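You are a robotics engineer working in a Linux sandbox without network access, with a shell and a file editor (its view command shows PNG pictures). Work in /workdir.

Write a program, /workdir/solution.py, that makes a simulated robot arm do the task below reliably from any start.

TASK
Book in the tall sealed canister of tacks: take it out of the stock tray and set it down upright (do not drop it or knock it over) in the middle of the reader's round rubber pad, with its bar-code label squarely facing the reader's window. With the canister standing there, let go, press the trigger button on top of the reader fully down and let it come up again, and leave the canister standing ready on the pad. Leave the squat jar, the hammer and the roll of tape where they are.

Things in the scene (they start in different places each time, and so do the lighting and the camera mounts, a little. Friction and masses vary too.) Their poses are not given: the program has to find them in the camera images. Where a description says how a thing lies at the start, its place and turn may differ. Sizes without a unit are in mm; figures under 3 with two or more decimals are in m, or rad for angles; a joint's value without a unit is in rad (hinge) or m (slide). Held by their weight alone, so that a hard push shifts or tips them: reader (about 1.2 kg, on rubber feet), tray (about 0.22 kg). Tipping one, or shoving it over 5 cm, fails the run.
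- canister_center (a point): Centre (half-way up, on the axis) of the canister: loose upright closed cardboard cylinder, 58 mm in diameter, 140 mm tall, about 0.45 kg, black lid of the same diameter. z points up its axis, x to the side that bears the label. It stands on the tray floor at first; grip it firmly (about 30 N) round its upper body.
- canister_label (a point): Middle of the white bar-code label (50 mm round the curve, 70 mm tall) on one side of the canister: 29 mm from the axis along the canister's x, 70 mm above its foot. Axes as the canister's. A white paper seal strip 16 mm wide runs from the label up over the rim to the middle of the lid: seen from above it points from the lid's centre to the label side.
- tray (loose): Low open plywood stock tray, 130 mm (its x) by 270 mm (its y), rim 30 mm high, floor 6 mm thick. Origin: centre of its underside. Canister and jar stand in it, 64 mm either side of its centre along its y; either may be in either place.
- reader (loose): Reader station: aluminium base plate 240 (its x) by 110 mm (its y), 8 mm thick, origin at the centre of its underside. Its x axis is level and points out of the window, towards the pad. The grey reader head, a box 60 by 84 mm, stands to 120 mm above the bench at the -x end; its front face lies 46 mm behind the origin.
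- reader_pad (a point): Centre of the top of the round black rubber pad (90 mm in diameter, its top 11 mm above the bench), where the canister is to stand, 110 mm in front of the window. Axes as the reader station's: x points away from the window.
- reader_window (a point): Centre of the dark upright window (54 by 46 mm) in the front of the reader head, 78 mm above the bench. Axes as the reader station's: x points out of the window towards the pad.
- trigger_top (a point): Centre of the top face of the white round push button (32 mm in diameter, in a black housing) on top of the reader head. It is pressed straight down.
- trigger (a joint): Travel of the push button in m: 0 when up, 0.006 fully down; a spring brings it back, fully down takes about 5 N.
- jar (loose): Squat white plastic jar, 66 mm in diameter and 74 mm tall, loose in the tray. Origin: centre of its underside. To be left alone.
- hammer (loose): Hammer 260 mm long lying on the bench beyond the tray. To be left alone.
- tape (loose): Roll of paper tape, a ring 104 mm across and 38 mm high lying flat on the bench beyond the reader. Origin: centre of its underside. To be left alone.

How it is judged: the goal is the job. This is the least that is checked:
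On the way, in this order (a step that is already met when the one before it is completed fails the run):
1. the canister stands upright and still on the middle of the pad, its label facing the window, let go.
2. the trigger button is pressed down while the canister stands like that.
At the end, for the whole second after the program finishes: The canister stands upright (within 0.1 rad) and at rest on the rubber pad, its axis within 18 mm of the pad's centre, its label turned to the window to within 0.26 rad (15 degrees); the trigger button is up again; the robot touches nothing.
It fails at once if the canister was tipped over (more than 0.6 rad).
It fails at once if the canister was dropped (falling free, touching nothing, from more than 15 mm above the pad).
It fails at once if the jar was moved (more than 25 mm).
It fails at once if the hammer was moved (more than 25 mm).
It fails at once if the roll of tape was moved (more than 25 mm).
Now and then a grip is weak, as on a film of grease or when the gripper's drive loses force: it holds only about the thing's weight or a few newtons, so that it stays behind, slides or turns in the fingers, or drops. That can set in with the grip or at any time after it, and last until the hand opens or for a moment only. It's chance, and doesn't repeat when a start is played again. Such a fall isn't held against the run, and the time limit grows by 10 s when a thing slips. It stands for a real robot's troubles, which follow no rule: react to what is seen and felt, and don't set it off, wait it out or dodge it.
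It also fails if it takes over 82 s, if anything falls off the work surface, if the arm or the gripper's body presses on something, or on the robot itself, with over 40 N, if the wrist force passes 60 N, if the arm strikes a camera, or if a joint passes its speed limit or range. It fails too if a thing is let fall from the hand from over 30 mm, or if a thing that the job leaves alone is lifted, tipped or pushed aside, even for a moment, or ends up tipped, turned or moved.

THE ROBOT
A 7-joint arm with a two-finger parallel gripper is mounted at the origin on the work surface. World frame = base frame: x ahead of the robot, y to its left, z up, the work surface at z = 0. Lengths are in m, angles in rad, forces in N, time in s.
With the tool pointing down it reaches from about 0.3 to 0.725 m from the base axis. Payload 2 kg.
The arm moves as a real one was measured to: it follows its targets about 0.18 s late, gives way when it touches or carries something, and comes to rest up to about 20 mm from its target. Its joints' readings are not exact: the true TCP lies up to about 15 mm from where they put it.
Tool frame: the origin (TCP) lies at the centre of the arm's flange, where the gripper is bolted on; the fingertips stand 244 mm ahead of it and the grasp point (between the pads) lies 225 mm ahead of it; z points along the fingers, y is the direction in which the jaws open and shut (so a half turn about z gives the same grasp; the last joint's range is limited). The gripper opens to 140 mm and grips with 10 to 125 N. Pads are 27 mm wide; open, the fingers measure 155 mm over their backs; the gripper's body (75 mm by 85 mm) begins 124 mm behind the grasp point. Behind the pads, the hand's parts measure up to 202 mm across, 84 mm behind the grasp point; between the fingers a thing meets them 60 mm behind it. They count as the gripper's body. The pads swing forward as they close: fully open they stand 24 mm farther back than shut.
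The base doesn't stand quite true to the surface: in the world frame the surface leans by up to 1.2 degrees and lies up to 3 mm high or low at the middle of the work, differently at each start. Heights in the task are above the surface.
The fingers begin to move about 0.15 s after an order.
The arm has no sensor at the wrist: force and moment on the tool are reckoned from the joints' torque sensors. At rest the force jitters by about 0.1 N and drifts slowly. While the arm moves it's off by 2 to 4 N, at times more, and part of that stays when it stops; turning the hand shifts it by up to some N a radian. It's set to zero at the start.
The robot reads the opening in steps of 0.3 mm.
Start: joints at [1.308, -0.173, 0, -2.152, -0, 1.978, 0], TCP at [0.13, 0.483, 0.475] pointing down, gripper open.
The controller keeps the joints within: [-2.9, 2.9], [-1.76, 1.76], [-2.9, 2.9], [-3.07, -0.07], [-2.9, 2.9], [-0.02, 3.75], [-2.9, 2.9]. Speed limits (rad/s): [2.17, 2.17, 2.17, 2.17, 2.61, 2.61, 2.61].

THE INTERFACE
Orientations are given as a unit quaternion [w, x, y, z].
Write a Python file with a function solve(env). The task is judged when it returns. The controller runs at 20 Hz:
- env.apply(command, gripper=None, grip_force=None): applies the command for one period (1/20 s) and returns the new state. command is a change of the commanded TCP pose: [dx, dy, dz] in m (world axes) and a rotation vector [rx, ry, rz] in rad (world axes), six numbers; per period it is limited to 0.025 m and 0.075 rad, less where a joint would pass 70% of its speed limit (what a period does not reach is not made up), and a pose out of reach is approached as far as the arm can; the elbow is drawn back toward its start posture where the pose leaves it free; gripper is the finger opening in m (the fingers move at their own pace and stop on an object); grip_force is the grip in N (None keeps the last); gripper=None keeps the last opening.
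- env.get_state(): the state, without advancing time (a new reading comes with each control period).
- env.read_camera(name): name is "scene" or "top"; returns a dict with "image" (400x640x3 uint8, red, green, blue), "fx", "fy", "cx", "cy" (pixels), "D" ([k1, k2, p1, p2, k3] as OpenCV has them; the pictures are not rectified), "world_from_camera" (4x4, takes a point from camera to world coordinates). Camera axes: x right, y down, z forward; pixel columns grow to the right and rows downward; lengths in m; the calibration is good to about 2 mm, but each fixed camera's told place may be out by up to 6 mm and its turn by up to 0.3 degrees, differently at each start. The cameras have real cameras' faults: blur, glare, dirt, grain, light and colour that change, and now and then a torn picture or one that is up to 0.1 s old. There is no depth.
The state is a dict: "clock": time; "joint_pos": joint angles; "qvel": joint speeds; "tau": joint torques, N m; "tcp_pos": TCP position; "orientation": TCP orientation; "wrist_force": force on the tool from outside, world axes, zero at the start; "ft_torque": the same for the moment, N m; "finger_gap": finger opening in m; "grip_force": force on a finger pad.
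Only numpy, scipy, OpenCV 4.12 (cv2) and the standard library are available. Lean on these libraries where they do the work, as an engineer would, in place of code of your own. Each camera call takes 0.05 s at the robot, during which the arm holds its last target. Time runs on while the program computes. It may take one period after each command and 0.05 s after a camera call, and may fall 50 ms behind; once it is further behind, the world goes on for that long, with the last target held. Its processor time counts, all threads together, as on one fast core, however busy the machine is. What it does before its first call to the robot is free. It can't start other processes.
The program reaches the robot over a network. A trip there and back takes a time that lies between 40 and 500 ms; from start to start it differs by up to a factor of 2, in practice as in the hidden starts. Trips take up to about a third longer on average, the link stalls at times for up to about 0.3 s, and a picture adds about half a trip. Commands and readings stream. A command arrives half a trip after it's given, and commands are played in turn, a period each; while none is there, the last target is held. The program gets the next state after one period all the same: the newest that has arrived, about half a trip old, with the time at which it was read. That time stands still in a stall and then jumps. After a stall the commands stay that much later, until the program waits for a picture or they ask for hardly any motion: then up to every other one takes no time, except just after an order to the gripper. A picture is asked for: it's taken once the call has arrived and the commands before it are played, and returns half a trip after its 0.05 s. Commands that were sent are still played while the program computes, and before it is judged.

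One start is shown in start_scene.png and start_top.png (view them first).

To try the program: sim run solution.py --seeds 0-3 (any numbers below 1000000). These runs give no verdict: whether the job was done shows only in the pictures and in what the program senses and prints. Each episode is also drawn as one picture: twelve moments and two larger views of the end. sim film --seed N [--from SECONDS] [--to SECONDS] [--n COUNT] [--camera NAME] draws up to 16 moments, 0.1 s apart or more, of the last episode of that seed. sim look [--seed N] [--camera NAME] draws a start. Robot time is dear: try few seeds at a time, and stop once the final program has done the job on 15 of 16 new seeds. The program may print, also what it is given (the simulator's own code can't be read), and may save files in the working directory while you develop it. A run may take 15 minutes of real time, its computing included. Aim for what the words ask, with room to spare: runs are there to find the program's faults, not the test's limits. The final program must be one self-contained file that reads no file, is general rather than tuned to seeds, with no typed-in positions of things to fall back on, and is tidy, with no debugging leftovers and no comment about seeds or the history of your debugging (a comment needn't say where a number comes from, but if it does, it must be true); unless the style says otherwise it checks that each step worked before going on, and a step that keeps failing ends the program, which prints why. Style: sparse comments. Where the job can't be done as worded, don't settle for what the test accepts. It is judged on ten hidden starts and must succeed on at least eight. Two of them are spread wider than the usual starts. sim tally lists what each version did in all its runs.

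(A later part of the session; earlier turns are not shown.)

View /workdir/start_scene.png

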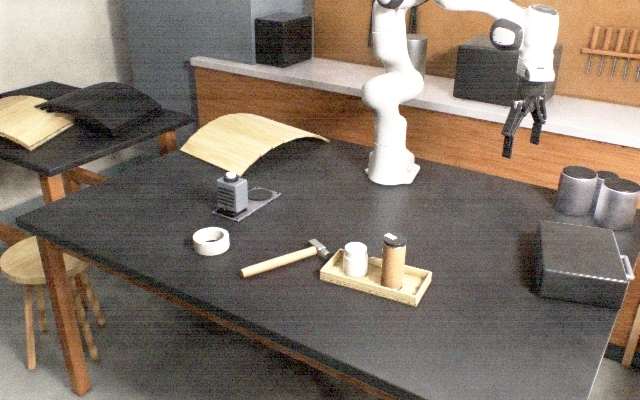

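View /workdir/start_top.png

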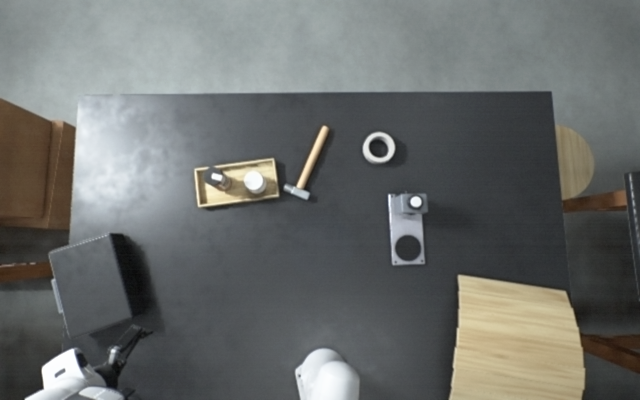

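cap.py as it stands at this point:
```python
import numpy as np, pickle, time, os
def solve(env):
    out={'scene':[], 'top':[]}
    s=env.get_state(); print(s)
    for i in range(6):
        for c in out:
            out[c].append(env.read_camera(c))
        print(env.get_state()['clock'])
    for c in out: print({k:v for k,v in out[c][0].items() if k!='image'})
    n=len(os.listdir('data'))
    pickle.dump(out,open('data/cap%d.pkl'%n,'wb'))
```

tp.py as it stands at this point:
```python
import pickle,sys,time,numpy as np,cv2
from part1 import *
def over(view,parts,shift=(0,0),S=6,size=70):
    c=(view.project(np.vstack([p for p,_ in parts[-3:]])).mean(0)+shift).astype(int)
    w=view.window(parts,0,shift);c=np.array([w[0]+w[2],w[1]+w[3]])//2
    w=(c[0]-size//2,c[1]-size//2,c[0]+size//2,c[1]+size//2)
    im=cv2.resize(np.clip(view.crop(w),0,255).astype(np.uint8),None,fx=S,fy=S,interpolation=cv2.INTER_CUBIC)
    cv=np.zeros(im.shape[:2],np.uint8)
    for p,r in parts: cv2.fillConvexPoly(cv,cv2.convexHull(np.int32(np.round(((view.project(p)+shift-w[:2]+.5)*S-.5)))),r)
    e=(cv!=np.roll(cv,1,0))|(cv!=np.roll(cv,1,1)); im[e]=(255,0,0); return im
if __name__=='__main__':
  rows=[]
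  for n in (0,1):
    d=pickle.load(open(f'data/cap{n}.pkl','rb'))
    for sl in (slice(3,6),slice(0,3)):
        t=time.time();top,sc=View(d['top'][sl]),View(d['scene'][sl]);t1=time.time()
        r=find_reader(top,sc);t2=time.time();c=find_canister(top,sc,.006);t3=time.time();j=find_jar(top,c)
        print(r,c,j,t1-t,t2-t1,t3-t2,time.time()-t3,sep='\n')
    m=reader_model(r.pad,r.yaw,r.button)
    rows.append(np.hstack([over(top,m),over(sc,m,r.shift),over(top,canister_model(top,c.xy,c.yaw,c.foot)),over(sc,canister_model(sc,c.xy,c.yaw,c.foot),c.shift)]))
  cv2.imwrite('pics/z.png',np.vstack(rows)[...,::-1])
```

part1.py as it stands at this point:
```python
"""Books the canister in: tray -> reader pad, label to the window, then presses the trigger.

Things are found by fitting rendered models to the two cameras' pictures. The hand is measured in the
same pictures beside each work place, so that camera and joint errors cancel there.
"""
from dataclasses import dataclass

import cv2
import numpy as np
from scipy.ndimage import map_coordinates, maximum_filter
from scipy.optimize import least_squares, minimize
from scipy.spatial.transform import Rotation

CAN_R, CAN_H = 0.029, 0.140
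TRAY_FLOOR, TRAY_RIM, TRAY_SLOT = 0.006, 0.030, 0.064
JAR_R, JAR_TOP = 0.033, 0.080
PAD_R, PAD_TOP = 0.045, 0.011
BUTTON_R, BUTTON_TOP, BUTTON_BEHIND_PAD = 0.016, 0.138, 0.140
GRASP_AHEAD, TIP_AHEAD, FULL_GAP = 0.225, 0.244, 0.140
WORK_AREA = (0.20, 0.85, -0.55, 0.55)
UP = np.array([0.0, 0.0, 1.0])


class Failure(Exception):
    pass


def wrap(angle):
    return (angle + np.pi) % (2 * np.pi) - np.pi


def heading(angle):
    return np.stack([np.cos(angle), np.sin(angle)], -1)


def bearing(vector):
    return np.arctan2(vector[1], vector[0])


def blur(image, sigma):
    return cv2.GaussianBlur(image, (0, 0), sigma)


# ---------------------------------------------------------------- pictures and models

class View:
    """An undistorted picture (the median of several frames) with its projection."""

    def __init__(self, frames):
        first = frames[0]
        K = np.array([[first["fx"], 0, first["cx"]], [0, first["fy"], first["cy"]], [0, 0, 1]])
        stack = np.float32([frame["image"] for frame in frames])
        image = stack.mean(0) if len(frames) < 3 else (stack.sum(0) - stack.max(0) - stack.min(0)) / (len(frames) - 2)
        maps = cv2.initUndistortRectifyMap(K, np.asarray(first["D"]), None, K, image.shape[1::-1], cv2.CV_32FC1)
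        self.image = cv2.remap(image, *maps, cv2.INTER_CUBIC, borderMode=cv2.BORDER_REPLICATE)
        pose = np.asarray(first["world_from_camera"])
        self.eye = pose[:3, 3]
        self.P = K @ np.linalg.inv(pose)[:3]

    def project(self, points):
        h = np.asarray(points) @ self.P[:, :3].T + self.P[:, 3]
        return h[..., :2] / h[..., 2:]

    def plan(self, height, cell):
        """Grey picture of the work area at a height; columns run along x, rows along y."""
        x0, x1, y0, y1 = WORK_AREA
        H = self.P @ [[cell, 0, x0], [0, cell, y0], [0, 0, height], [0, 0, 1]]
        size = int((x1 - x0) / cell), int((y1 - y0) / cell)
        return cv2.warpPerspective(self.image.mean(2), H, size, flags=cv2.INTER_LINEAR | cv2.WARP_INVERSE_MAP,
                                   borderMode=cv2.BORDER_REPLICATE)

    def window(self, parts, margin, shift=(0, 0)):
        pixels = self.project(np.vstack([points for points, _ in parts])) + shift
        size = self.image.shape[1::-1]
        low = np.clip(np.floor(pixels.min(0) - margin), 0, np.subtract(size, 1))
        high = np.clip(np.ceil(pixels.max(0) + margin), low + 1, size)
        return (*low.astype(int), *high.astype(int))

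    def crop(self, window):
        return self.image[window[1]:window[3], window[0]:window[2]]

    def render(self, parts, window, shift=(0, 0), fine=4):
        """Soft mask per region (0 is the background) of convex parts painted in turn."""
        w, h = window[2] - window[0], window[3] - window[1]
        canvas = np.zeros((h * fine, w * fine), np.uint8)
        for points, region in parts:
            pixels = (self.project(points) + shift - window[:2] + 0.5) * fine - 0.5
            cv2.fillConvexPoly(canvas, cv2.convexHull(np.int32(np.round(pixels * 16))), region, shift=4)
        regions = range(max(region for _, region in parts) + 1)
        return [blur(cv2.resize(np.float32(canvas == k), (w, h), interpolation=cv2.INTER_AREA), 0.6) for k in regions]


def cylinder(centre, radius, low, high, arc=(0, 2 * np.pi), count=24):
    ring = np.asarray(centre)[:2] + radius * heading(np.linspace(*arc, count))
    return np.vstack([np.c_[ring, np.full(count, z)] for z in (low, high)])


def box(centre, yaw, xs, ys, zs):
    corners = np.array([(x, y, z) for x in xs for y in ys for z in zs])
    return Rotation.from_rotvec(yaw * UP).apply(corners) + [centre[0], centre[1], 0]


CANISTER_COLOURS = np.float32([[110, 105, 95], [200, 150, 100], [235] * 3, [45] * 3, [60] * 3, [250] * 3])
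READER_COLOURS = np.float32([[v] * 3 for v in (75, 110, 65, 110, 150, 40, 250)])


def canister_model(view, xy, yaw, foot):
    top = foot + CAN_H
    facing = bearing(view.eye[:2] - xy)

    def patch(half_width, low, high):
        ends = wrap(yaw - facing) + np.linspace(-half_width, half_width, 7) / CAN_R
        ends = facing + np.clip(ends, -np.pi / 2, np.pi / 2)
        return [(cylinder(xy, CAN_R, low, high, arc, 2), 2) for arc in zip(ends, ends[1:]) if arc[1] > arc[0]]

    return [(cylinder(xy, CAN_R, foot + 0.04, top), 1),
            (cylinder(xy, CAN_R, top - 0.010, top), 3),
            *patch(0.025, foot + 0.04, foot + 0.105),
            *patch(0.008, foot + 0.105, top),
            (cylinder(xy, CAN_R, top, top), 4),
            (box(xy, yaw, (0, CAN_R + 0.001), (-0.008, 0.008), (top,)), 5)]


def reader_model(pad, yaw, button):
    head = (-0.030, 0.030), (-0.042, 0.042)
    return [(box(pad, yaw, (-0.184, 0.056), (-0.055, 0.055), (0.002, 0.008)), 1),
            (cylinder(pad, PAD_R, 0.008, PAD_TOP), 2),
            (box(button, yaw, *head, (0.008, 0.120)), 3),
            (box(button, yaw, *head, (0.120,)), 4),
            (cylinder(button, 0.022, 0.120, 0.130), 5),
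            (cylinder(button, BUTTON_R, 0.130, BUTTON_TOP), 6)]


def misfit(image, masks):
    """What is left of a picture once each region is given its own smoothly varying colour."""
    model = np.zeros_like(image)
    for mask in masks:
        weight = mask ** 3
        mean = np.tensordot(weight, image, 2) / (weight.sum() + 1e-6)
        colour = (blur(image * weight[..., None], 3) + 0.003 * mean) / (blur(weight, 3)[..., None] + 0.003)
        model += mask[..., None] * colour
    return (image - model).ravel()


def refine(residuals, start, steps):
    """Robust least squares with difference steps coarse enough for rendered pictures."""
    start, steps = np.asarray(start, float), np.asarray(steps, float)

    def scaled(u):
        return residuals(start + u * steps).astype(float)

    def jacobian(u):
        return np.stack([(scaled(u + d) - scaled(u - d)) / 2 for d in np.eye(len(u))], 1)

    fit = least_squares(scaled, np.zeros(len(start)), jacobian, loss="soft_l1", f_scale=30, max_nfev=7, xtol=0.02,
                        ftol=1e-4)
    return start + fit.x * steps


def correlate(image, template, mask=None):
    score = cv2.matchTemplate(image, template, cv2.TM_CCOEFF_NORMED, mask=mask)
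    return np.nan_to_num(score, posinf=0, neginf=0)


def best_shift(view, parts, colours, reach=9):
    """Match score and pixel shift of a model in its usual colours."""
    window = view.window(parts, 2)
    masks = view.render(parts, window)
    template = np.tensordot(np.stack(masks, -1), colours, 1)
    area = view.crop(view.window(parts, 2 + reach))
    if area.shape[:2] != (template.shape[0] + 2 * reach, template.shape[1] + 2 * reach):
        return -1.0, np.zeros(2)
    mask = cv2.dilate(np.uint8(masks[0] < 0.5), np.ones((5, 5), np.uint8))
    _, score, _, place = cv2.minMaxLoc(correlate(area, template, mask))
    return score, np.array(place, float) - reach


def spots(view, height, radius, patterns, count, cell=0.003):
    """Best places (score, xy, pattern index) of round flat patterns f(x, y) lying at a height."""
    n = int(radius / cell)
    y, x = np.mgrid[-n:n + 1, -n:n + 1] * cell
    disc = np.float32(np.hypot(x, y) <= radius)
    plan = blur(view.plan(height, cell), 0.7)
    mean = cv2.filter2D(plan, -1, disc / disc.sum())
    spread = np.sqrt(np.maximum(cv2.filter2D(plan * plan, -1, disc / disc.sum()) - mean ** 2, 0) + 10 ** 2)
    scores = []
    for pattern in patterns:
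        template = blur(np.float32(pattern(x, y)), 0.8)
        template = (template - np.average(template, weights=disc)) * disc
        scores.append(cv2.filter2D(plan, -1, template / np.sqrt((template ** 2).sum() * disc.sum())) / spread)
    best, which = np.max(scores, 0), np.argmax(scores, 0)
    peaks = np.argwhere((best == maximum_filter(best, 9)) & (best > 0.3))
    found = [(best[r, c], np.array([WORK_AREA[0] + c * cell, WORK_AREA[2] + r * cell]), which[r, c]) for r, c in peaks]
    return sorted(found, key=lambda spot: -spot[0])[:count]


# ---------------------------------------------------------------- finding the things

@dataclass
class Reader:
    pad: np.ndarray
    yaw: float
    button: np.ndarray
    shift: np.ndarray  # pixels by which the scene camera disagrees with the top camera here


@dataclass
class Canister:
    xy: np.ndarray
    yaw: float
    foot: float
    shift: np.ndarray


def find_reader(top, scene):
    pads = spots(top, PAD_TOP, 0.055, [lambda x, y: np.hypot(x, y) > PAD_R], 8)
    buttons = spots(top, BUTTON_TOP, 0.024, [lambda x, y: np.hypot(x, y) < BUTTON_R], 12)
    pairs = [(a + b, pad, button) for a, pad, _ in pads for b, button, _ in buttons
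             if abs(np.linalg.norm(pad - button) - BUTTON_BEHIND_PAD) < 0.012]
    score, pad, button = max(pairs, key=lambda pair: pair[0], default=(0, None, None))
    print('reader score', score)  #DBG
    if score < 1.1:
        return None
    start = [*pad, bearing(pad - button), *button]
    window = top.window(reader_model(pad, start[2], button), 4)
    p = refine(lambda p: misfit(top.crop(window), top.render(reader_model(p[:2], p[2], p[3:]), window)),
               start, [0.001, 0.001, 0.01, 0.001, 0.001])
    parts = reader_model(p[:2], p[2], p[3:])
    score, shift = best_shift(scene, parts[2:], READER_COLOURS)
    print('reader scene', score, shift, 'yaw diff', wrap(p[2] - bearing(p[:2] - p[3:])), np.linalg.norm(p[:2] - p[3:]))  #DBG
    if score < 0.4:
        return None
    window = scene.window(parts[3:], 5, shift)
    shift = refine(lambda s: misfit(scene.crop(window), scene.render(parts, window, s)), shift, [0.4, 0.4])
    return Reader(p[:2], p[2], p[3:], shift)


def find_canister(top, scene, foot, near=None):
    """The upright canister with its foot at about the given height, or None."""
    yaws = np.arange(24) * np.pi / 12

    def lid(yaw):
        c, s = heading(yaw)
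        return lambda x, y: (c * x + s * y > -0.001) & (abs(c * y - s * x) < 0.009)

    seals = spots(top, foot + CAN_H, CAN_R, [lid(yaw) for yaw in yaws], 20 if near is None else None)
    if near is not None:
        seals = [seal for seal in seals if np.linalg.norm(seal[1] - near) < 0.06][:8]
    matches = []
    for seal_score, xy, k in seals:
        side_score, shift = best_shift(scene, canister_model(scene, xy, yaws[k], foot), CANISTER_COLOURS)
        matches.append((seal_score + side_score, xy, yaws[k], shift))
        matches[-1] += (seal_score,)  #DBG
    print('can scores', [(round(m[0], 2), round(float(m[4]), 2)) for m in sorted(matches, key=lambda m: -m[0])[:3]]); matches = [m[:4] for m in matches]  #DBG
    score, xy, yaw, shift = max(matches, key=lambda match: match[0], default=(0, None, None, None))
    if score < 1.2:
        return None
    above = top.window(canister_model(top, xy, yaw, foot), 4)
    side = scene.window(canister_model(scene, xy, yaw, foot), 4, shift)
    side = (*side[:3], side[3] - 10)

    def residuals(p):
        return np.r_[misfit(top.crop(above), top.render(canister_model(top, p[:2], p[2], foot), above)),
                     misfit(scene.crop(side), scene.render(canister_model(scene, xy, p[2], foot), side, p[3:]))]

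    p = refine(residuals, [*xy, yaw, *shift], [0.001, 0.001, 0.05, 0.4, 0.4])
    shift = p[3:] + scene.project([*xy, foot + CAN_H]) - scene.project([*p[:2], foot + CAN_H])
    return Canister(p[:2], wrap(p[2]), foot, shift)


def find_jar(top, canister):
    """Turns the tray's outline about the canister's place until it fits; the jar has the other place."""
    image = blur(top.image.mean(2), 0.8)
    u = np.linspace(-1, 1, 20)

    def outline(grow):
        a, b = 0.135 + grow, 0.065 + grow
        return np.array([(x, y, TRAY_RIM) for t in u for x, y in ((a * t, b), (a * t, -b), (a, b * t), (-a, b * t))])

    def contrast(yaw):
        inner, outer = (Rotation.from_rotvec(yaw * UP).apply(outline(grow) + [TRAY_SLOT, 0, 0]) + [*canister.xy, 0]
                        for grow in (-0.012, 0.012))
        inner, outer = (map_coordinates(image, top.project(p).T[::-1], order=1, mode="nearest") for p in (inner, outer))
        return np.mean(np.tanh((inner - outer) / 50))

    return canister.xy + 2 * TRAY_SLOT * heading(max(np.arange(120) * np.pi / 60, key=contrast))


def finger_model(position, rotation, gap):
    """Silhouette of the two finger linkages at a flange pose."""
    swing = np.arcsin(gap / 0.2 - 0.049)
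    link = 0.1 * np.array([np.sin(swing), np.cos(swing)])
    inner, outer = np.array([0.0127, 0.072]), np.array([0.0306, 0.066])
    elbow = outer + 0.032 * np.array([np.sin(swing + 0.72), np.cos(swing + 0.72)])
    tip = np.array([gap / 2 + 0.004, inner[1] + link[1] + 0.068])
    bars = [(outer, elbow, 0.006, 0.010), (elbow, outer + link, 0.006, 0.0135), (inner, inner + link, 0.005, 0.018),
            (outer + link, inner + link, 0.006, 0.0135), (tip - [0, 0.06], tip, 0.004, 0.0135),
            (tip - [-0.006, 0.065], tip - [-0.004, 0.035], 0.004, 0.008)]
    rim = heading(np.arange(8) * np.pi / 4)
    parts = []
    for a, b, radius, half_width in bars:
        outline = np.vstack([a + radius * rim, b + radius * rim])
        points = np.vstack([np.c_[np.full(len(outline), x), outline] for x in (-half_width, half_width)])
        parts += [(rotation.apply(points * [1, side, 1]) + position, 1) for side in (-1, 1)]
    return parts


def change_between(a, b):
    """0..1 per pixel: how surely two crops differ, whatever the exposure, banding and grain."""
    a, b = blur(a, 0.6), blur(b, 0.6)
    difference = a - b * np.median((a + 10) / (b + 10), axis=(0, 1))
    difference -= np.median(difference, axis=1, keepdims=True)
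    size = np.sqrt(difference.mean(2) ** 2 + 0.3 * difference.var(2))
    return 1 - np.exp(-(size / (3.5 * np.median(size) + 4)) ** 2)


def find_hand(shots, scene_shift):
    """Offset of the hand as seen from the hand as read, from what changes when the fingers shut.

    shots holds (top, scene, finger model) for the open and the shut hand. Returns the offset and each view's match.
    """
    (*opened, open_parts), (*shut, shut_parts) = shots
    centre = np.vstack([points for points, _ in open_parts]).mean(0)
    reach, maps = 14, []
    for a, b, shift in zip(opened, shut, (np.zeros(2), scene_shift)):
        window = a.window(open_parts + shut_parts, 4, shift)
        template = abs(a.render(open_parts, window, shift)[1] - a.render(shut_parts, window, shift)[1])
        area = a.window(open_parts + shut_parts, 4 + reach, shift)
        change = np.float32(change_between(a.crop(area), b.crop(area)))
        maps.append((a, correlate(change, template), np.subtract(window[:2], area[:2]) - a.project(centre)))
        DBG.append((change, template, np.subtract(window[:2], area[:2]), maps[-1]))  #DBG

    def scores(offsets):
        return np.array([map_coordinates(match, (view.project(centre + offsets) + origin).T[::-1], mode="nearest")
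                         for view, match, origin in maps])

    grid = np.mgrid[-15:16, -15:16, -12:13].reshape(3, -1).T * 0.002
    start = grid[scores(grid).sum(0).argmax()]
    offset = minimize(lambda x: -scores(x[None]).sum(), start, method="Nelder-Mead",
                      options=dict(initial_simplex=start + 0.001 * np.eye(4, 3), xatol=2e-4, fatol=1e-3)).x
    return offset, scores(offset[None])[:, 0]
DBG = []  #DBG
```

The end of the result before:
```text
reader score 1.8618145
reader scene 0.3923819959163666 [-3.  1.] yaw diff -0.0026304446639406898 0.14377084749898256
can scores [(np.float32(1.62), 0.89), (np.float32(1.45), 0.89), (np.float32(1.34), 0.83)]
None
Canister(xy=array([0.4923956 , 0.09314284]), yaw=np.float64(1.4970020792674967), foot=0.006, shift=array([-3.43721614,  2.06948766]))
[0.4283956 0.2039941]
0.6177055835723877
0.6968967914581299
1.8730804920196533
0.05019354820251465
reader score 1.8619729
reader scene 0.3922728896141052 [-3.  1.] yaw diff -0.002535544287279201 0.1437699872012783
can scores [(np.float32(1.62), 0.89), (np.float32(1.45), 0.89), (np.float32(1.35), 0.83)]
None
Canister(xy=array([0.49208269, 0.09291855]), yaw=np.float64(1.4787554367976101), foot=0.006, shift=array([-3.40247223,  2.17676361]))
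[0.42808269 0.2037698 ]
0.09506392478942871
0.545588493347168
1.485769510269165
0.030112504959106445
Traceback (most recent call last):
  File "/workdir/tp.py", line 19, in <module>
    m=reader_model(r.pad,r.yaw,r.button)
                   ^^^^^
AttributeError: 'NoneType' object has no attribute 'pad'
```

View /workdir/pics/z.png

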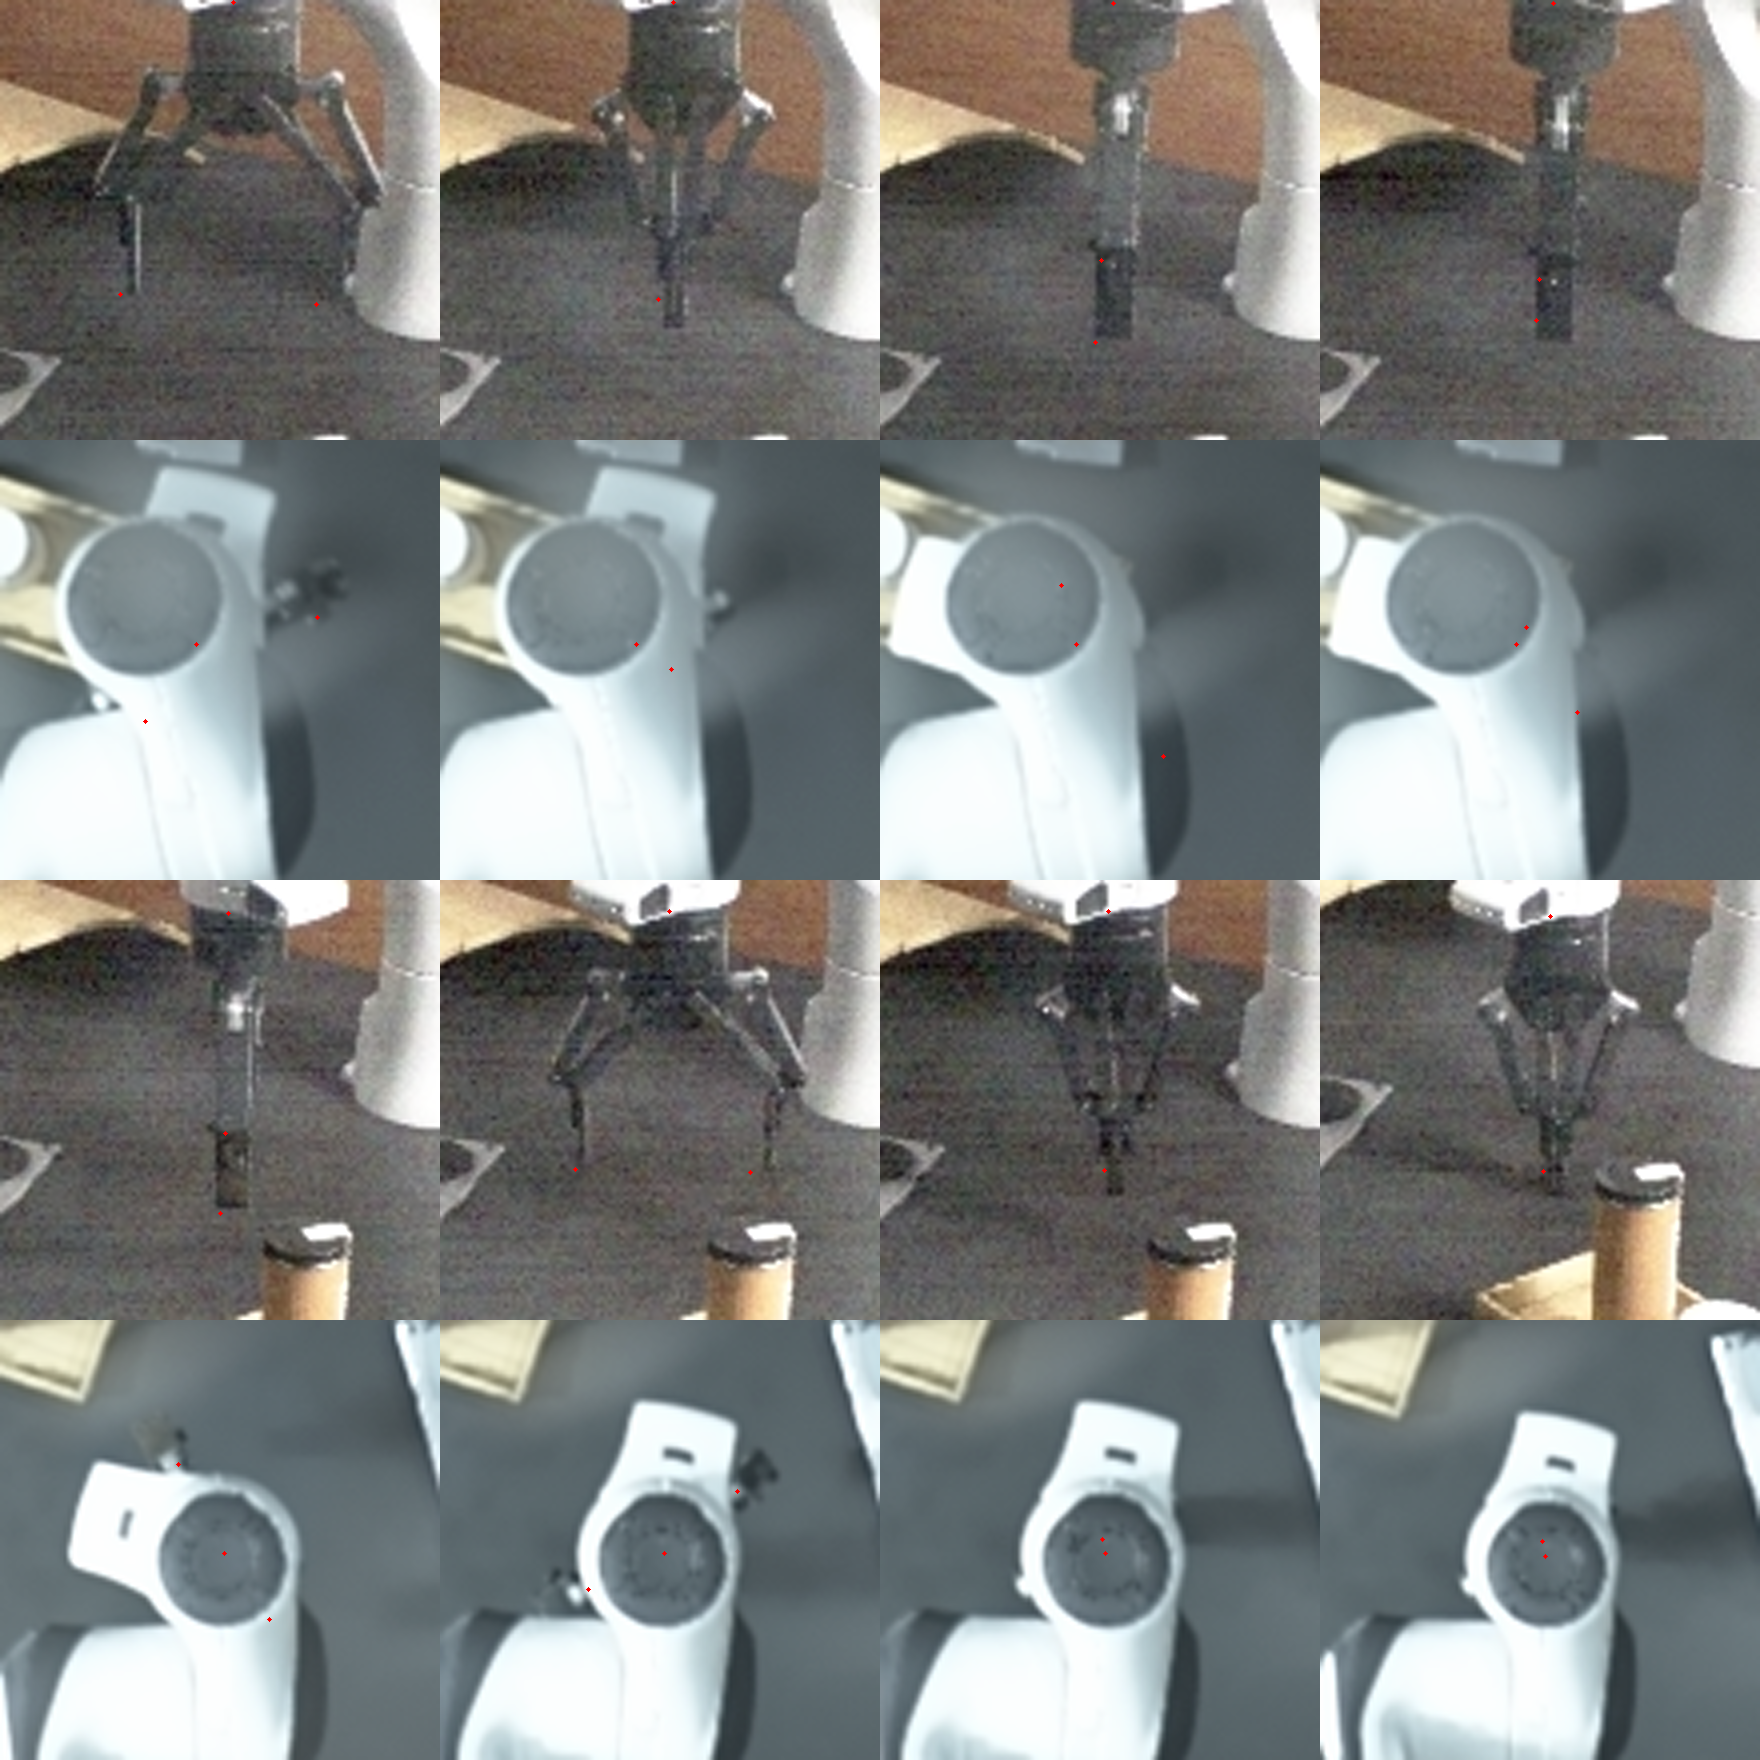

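```bash
cd /workdir; cat > cap.py <<'E'
import numpy as np, pickle, os
def solve(env):
    out={'scene':[], 'top':[]}
    for i in range(3):
        for c in out: out[c].append(env.read_camera(c))
    n='data/cap_%s.pkl'%os.urandom(3).hex(); print(n)
    pickle.dump(out,open(n,'wb'))
E
sim run cap.py --seeds 2-13 | grep -E "seed|data" | paste - - 
sed -i 's/if score < 0.4:/if score < 0.1:/' part1.py
cat > tp2.py <<'E'
import glob
from tp import *
rows=[]
for f in sorted(glob.glob('data/cap*.pkl')):
    d=pickle.load(open(f,'rb'));print(f)
    top,sc=View(d['top'][:3]),View(d['scene'][:3]);t1=time.process_time()
    r=find_reader(top,sc);t2=time.process_time();c=find_canister(top,sc,.006);t3=time.process_time();j=find_jar(top,c)
    print('   ',r.shift.round(1),c.shift.round(1),c.xy.round(3),r.pad.round(3),round(t2-t1,2),round(t3-t2,2))
    m=reader_model(r.pad,r.yaw,r.button)
    rows.append(np.hstack([over(top,m,S=3,size=80),over(sc,m[2:],r.shift,S=4,size=60),over(top,[(cylinder(j,.033,.08,.08),1)]+canister_model(top,c.xy,c.yaw,c.foot),S=4,size=60),over(sc,canister_model(sc,c.xy,c.yaw,c.foot),c.shift,S=5,size=48)]))
cv2.imwrite('pics/z.png',np.vstack([np.hstack(rows[i:i+2]) for i in range(0,14,2)])[...,::-1])
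E
OMP_NUM_THREADS=1 python3 tp2.py
```

```text
seed 2: ran (2.98 s)	    data/cap_eae619.pkl
seed 3: ran (2.71 s)	    data/cap_cac480.pkl
seed 4: ran (2.71 s)	    data/cap_74bbc0.pkl
seed 5: ran (3.3 s)	    data/cap_868027.pkl
seed 6: ran (3.49 s)	    data/cap_57f47e.pkl
seed 7: ran (2.98 s)	    data/cap_3466ce.pkl
seed 8: ran (3.43 s)	    data/cap_66f02e.pkl
seed 9: ran (2.85 s)	    data/cap_df505f.pkl
seed 10: ran (3.03 s)	    data/cap_96c354.pkl
seed 11: ran (3.18 s)	    data/cap_3b6613.pkl
seed 12: ran (3.38 s)	    data/cap_634208.pkl
seed 13: ran (2.7 s)	    data/cap_a4a6df.pkl
data/cap0.pkl
reader score 1.8619729
reader scene 0.3922728896141052 [-3.  1.] yaw diff -0.002535544287279201 0.1437699872012783
can scores [(np.float32(1.62), 0.89), (np.float32(1.45), 0.89), (np.float32(1.35), 0.83)]
    [-3.7  1.9] [-3.4  2.2] [0.492 0.093] [ 0.372 -0.237] 0.51 1.31
data/cap1.pkl
reader score 1.9051975
reader scene 0.5018489956855774 [ 2. -3.] yaw diff 0.014713724414300966 0.14009227140769162
can scores [(np.float32(1.51), 0.94), (np.float32(1.22), 0.76), (np.float32(1.2), 0.68)]
    [ 1.8 -2.9] [ 3.3 -5.3] [0.56  0.185] [ 0.369 -0.244] 0.46 1.3
data/cap_3466ce.pkl
reader score 1.8943834
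reader scene 0.44512709975242615 [2. 0.] yaw diff 0.010528957212452283 0.13787147617507403
can scores [(np.float32(1.55), 0.88), (np.float32(1.4), 0.92), (np.float32(1.23), 0.68)]
    [2.  0.1] [ 2.9 -2.5] [0.557 0.205] [ 0.394 -0.388] 0.48 1.21
data/cap_3b6613.pkl
reader score 1.8777946
reader scene 0.5973449945449829 [-2. -1.] yaw diff -0.00010365963129466138 0.14214868292000074
can scores [(np.float32(1.41), 0.81), (np.float32(1.3), 0.71), (np.float32(1.27), 0.82)]
    [-2.6 -0.9] [-2.3  0.8] [0.486 0.264] [ 0.427 -0.294] 0.36 1.35
data/cap_57f47e.pkl
reader score 1.9232793
reader scene 0.45694321393966675 [-1.  0.] yaw diff -0.008184146195111541 0.14465719438655167
can scores [(np.float32(1.36), 0.8), (np.float32(1.34), 0.77), (np.float32(1.24), 0.95)]
    [-1.8  0.2] [8.2 0.9] [ 0.428 -0.231] [ 0.462 -0.22 ] 0.44 1.33
data/cap_634208.pkl
reader score 1.8857021
reader scene 0.4481755793094635 [-1. -1.] yaw diff -0.014144999750906884 0.13970696612356656
can scores [(np.float32(1.66), 0.87), (np.float32(1.38), 0.83), (np.float32(1.35), 0.78)]
    [-1.  -0.2] [-0.8  2.1] [0.58  0.179] [ 0.356 -0.37 ] 0.37 1.29
data/cap_66f02e.pkl
reader score 1.9452548
reader scene 0.2785220146179199 [0. 0.] yaw diff -0.001306247511044134 0.14242466357649838
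can scores [(np.float32(1.59), 0.97), (np.float32(1.33), 0.91), (np.float32(1.32), 0.91)]
    [-0.2  0.4] [0.7 1.7] [0.527 0.3  ] [ 0.359 -0.298] 0.33 1.21
data/cap_74bbc0.pkl
reader score 1.9250141
reader scene 0.4738195836544037 [-1. -3.] yaw diff 0.0058170723633526045 0.14437661056091947
can scores [(np.float32(1.59), 0.94), (np.float32(1.28), 0.77), (np.float32(1.22), 0.84)]
    [-1.6 -2.1] [  2.  -10.6] [0.556 0.068] [ 0.522 -0.321] 0.38 1.25
data/cap_868027.pkl
reader score 1.890549
reader scene 0.6178110241889954 [-3.  0.] yaw diff 0.01994957047698387 0.14199699029112164
can scores [(np.float32(1.7), 0.93), (np.float32(1.37), 0.75), (np.float32(1.32), 0.71)]
    [-3.4  0. ] [-0.5 -3.5] [0.493 0.368] [ 0.491 -0.256] 0.41 1.21
data/cap_96c354.pkl
reader score 1.9034481
reader scene 0.473097026348114 [1. 1.] yaw diff 0.0031332901001985825 0.14356911885798923
can scores [(np.float32(1.46), 0.9), (np.float32(1.32), 0.75), (np.float32(1.27), 0.76)]
    [0.7 1.2] [2.6 0.7] [0.502 0.152] [ 0.422 -0.111] 0.47 1.24
data/cap_a4a6df.pkl
reader score 1.9046462
reader scene 0.48061493039131165 [ 2. -1.] yaw diff 0.01091845622138532 0.14455536237691383
can scores [(np.float32(1.69), 0.95), (np.float32(1.35), 0.77), (np.float32(1.25), 0.86)]
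    [ 1.8 -0.4] [ 0.3 -1.4] [0.569 0.347] [ 0.521 -0.257] 0.35 1.2
data/cap_cac480.pkl
reader score 1.8779303
reader scene 0.4578477740287781 [1. 0.] yaw diff 0.007450339457585997 0.13991200771781503
can scores [(np.float32(1.67), 0.93), (np.float32(1.41), 0.91), (np.float32(1.36), 0.74)]
    [-0.   0.7] [0.5 1.6] [0.515 0.09 ] [ 0.504 -0.116] 0.44 1.29
data/cap_df505f.pkl
reader score 1.8280913
reader scene 0.5405710339546204 [2. 0.] yaw diff -0.0038877157777346127 0.14379573768337403
can scores [(np.float32(1.44), 0.79), (np.float32(1.4), 0.93), (np.float32(1.36), 0.74)]
    [1.6 0.2] [1.7 1.2] [0.515 0.191] [ 0.466 -0.16 ] 0.36 1.26
data/cap_eae619.pkl
reader score 1.8841562
reader scene 0.5406076908111572 [4. 3.] yaw diff 0.017116051290926304 0.14085748736749068
can scores [(np.float32(1.67), 0.93), (np.float32(1.45), 0.93), (np.float32(1.35), 0.76)]
    [3.1 2.9] [3.1 0.9] [0.598 0.168] [ 0.517 -0.299] 0.42 1.19
```

View /workdir/pics/z.png

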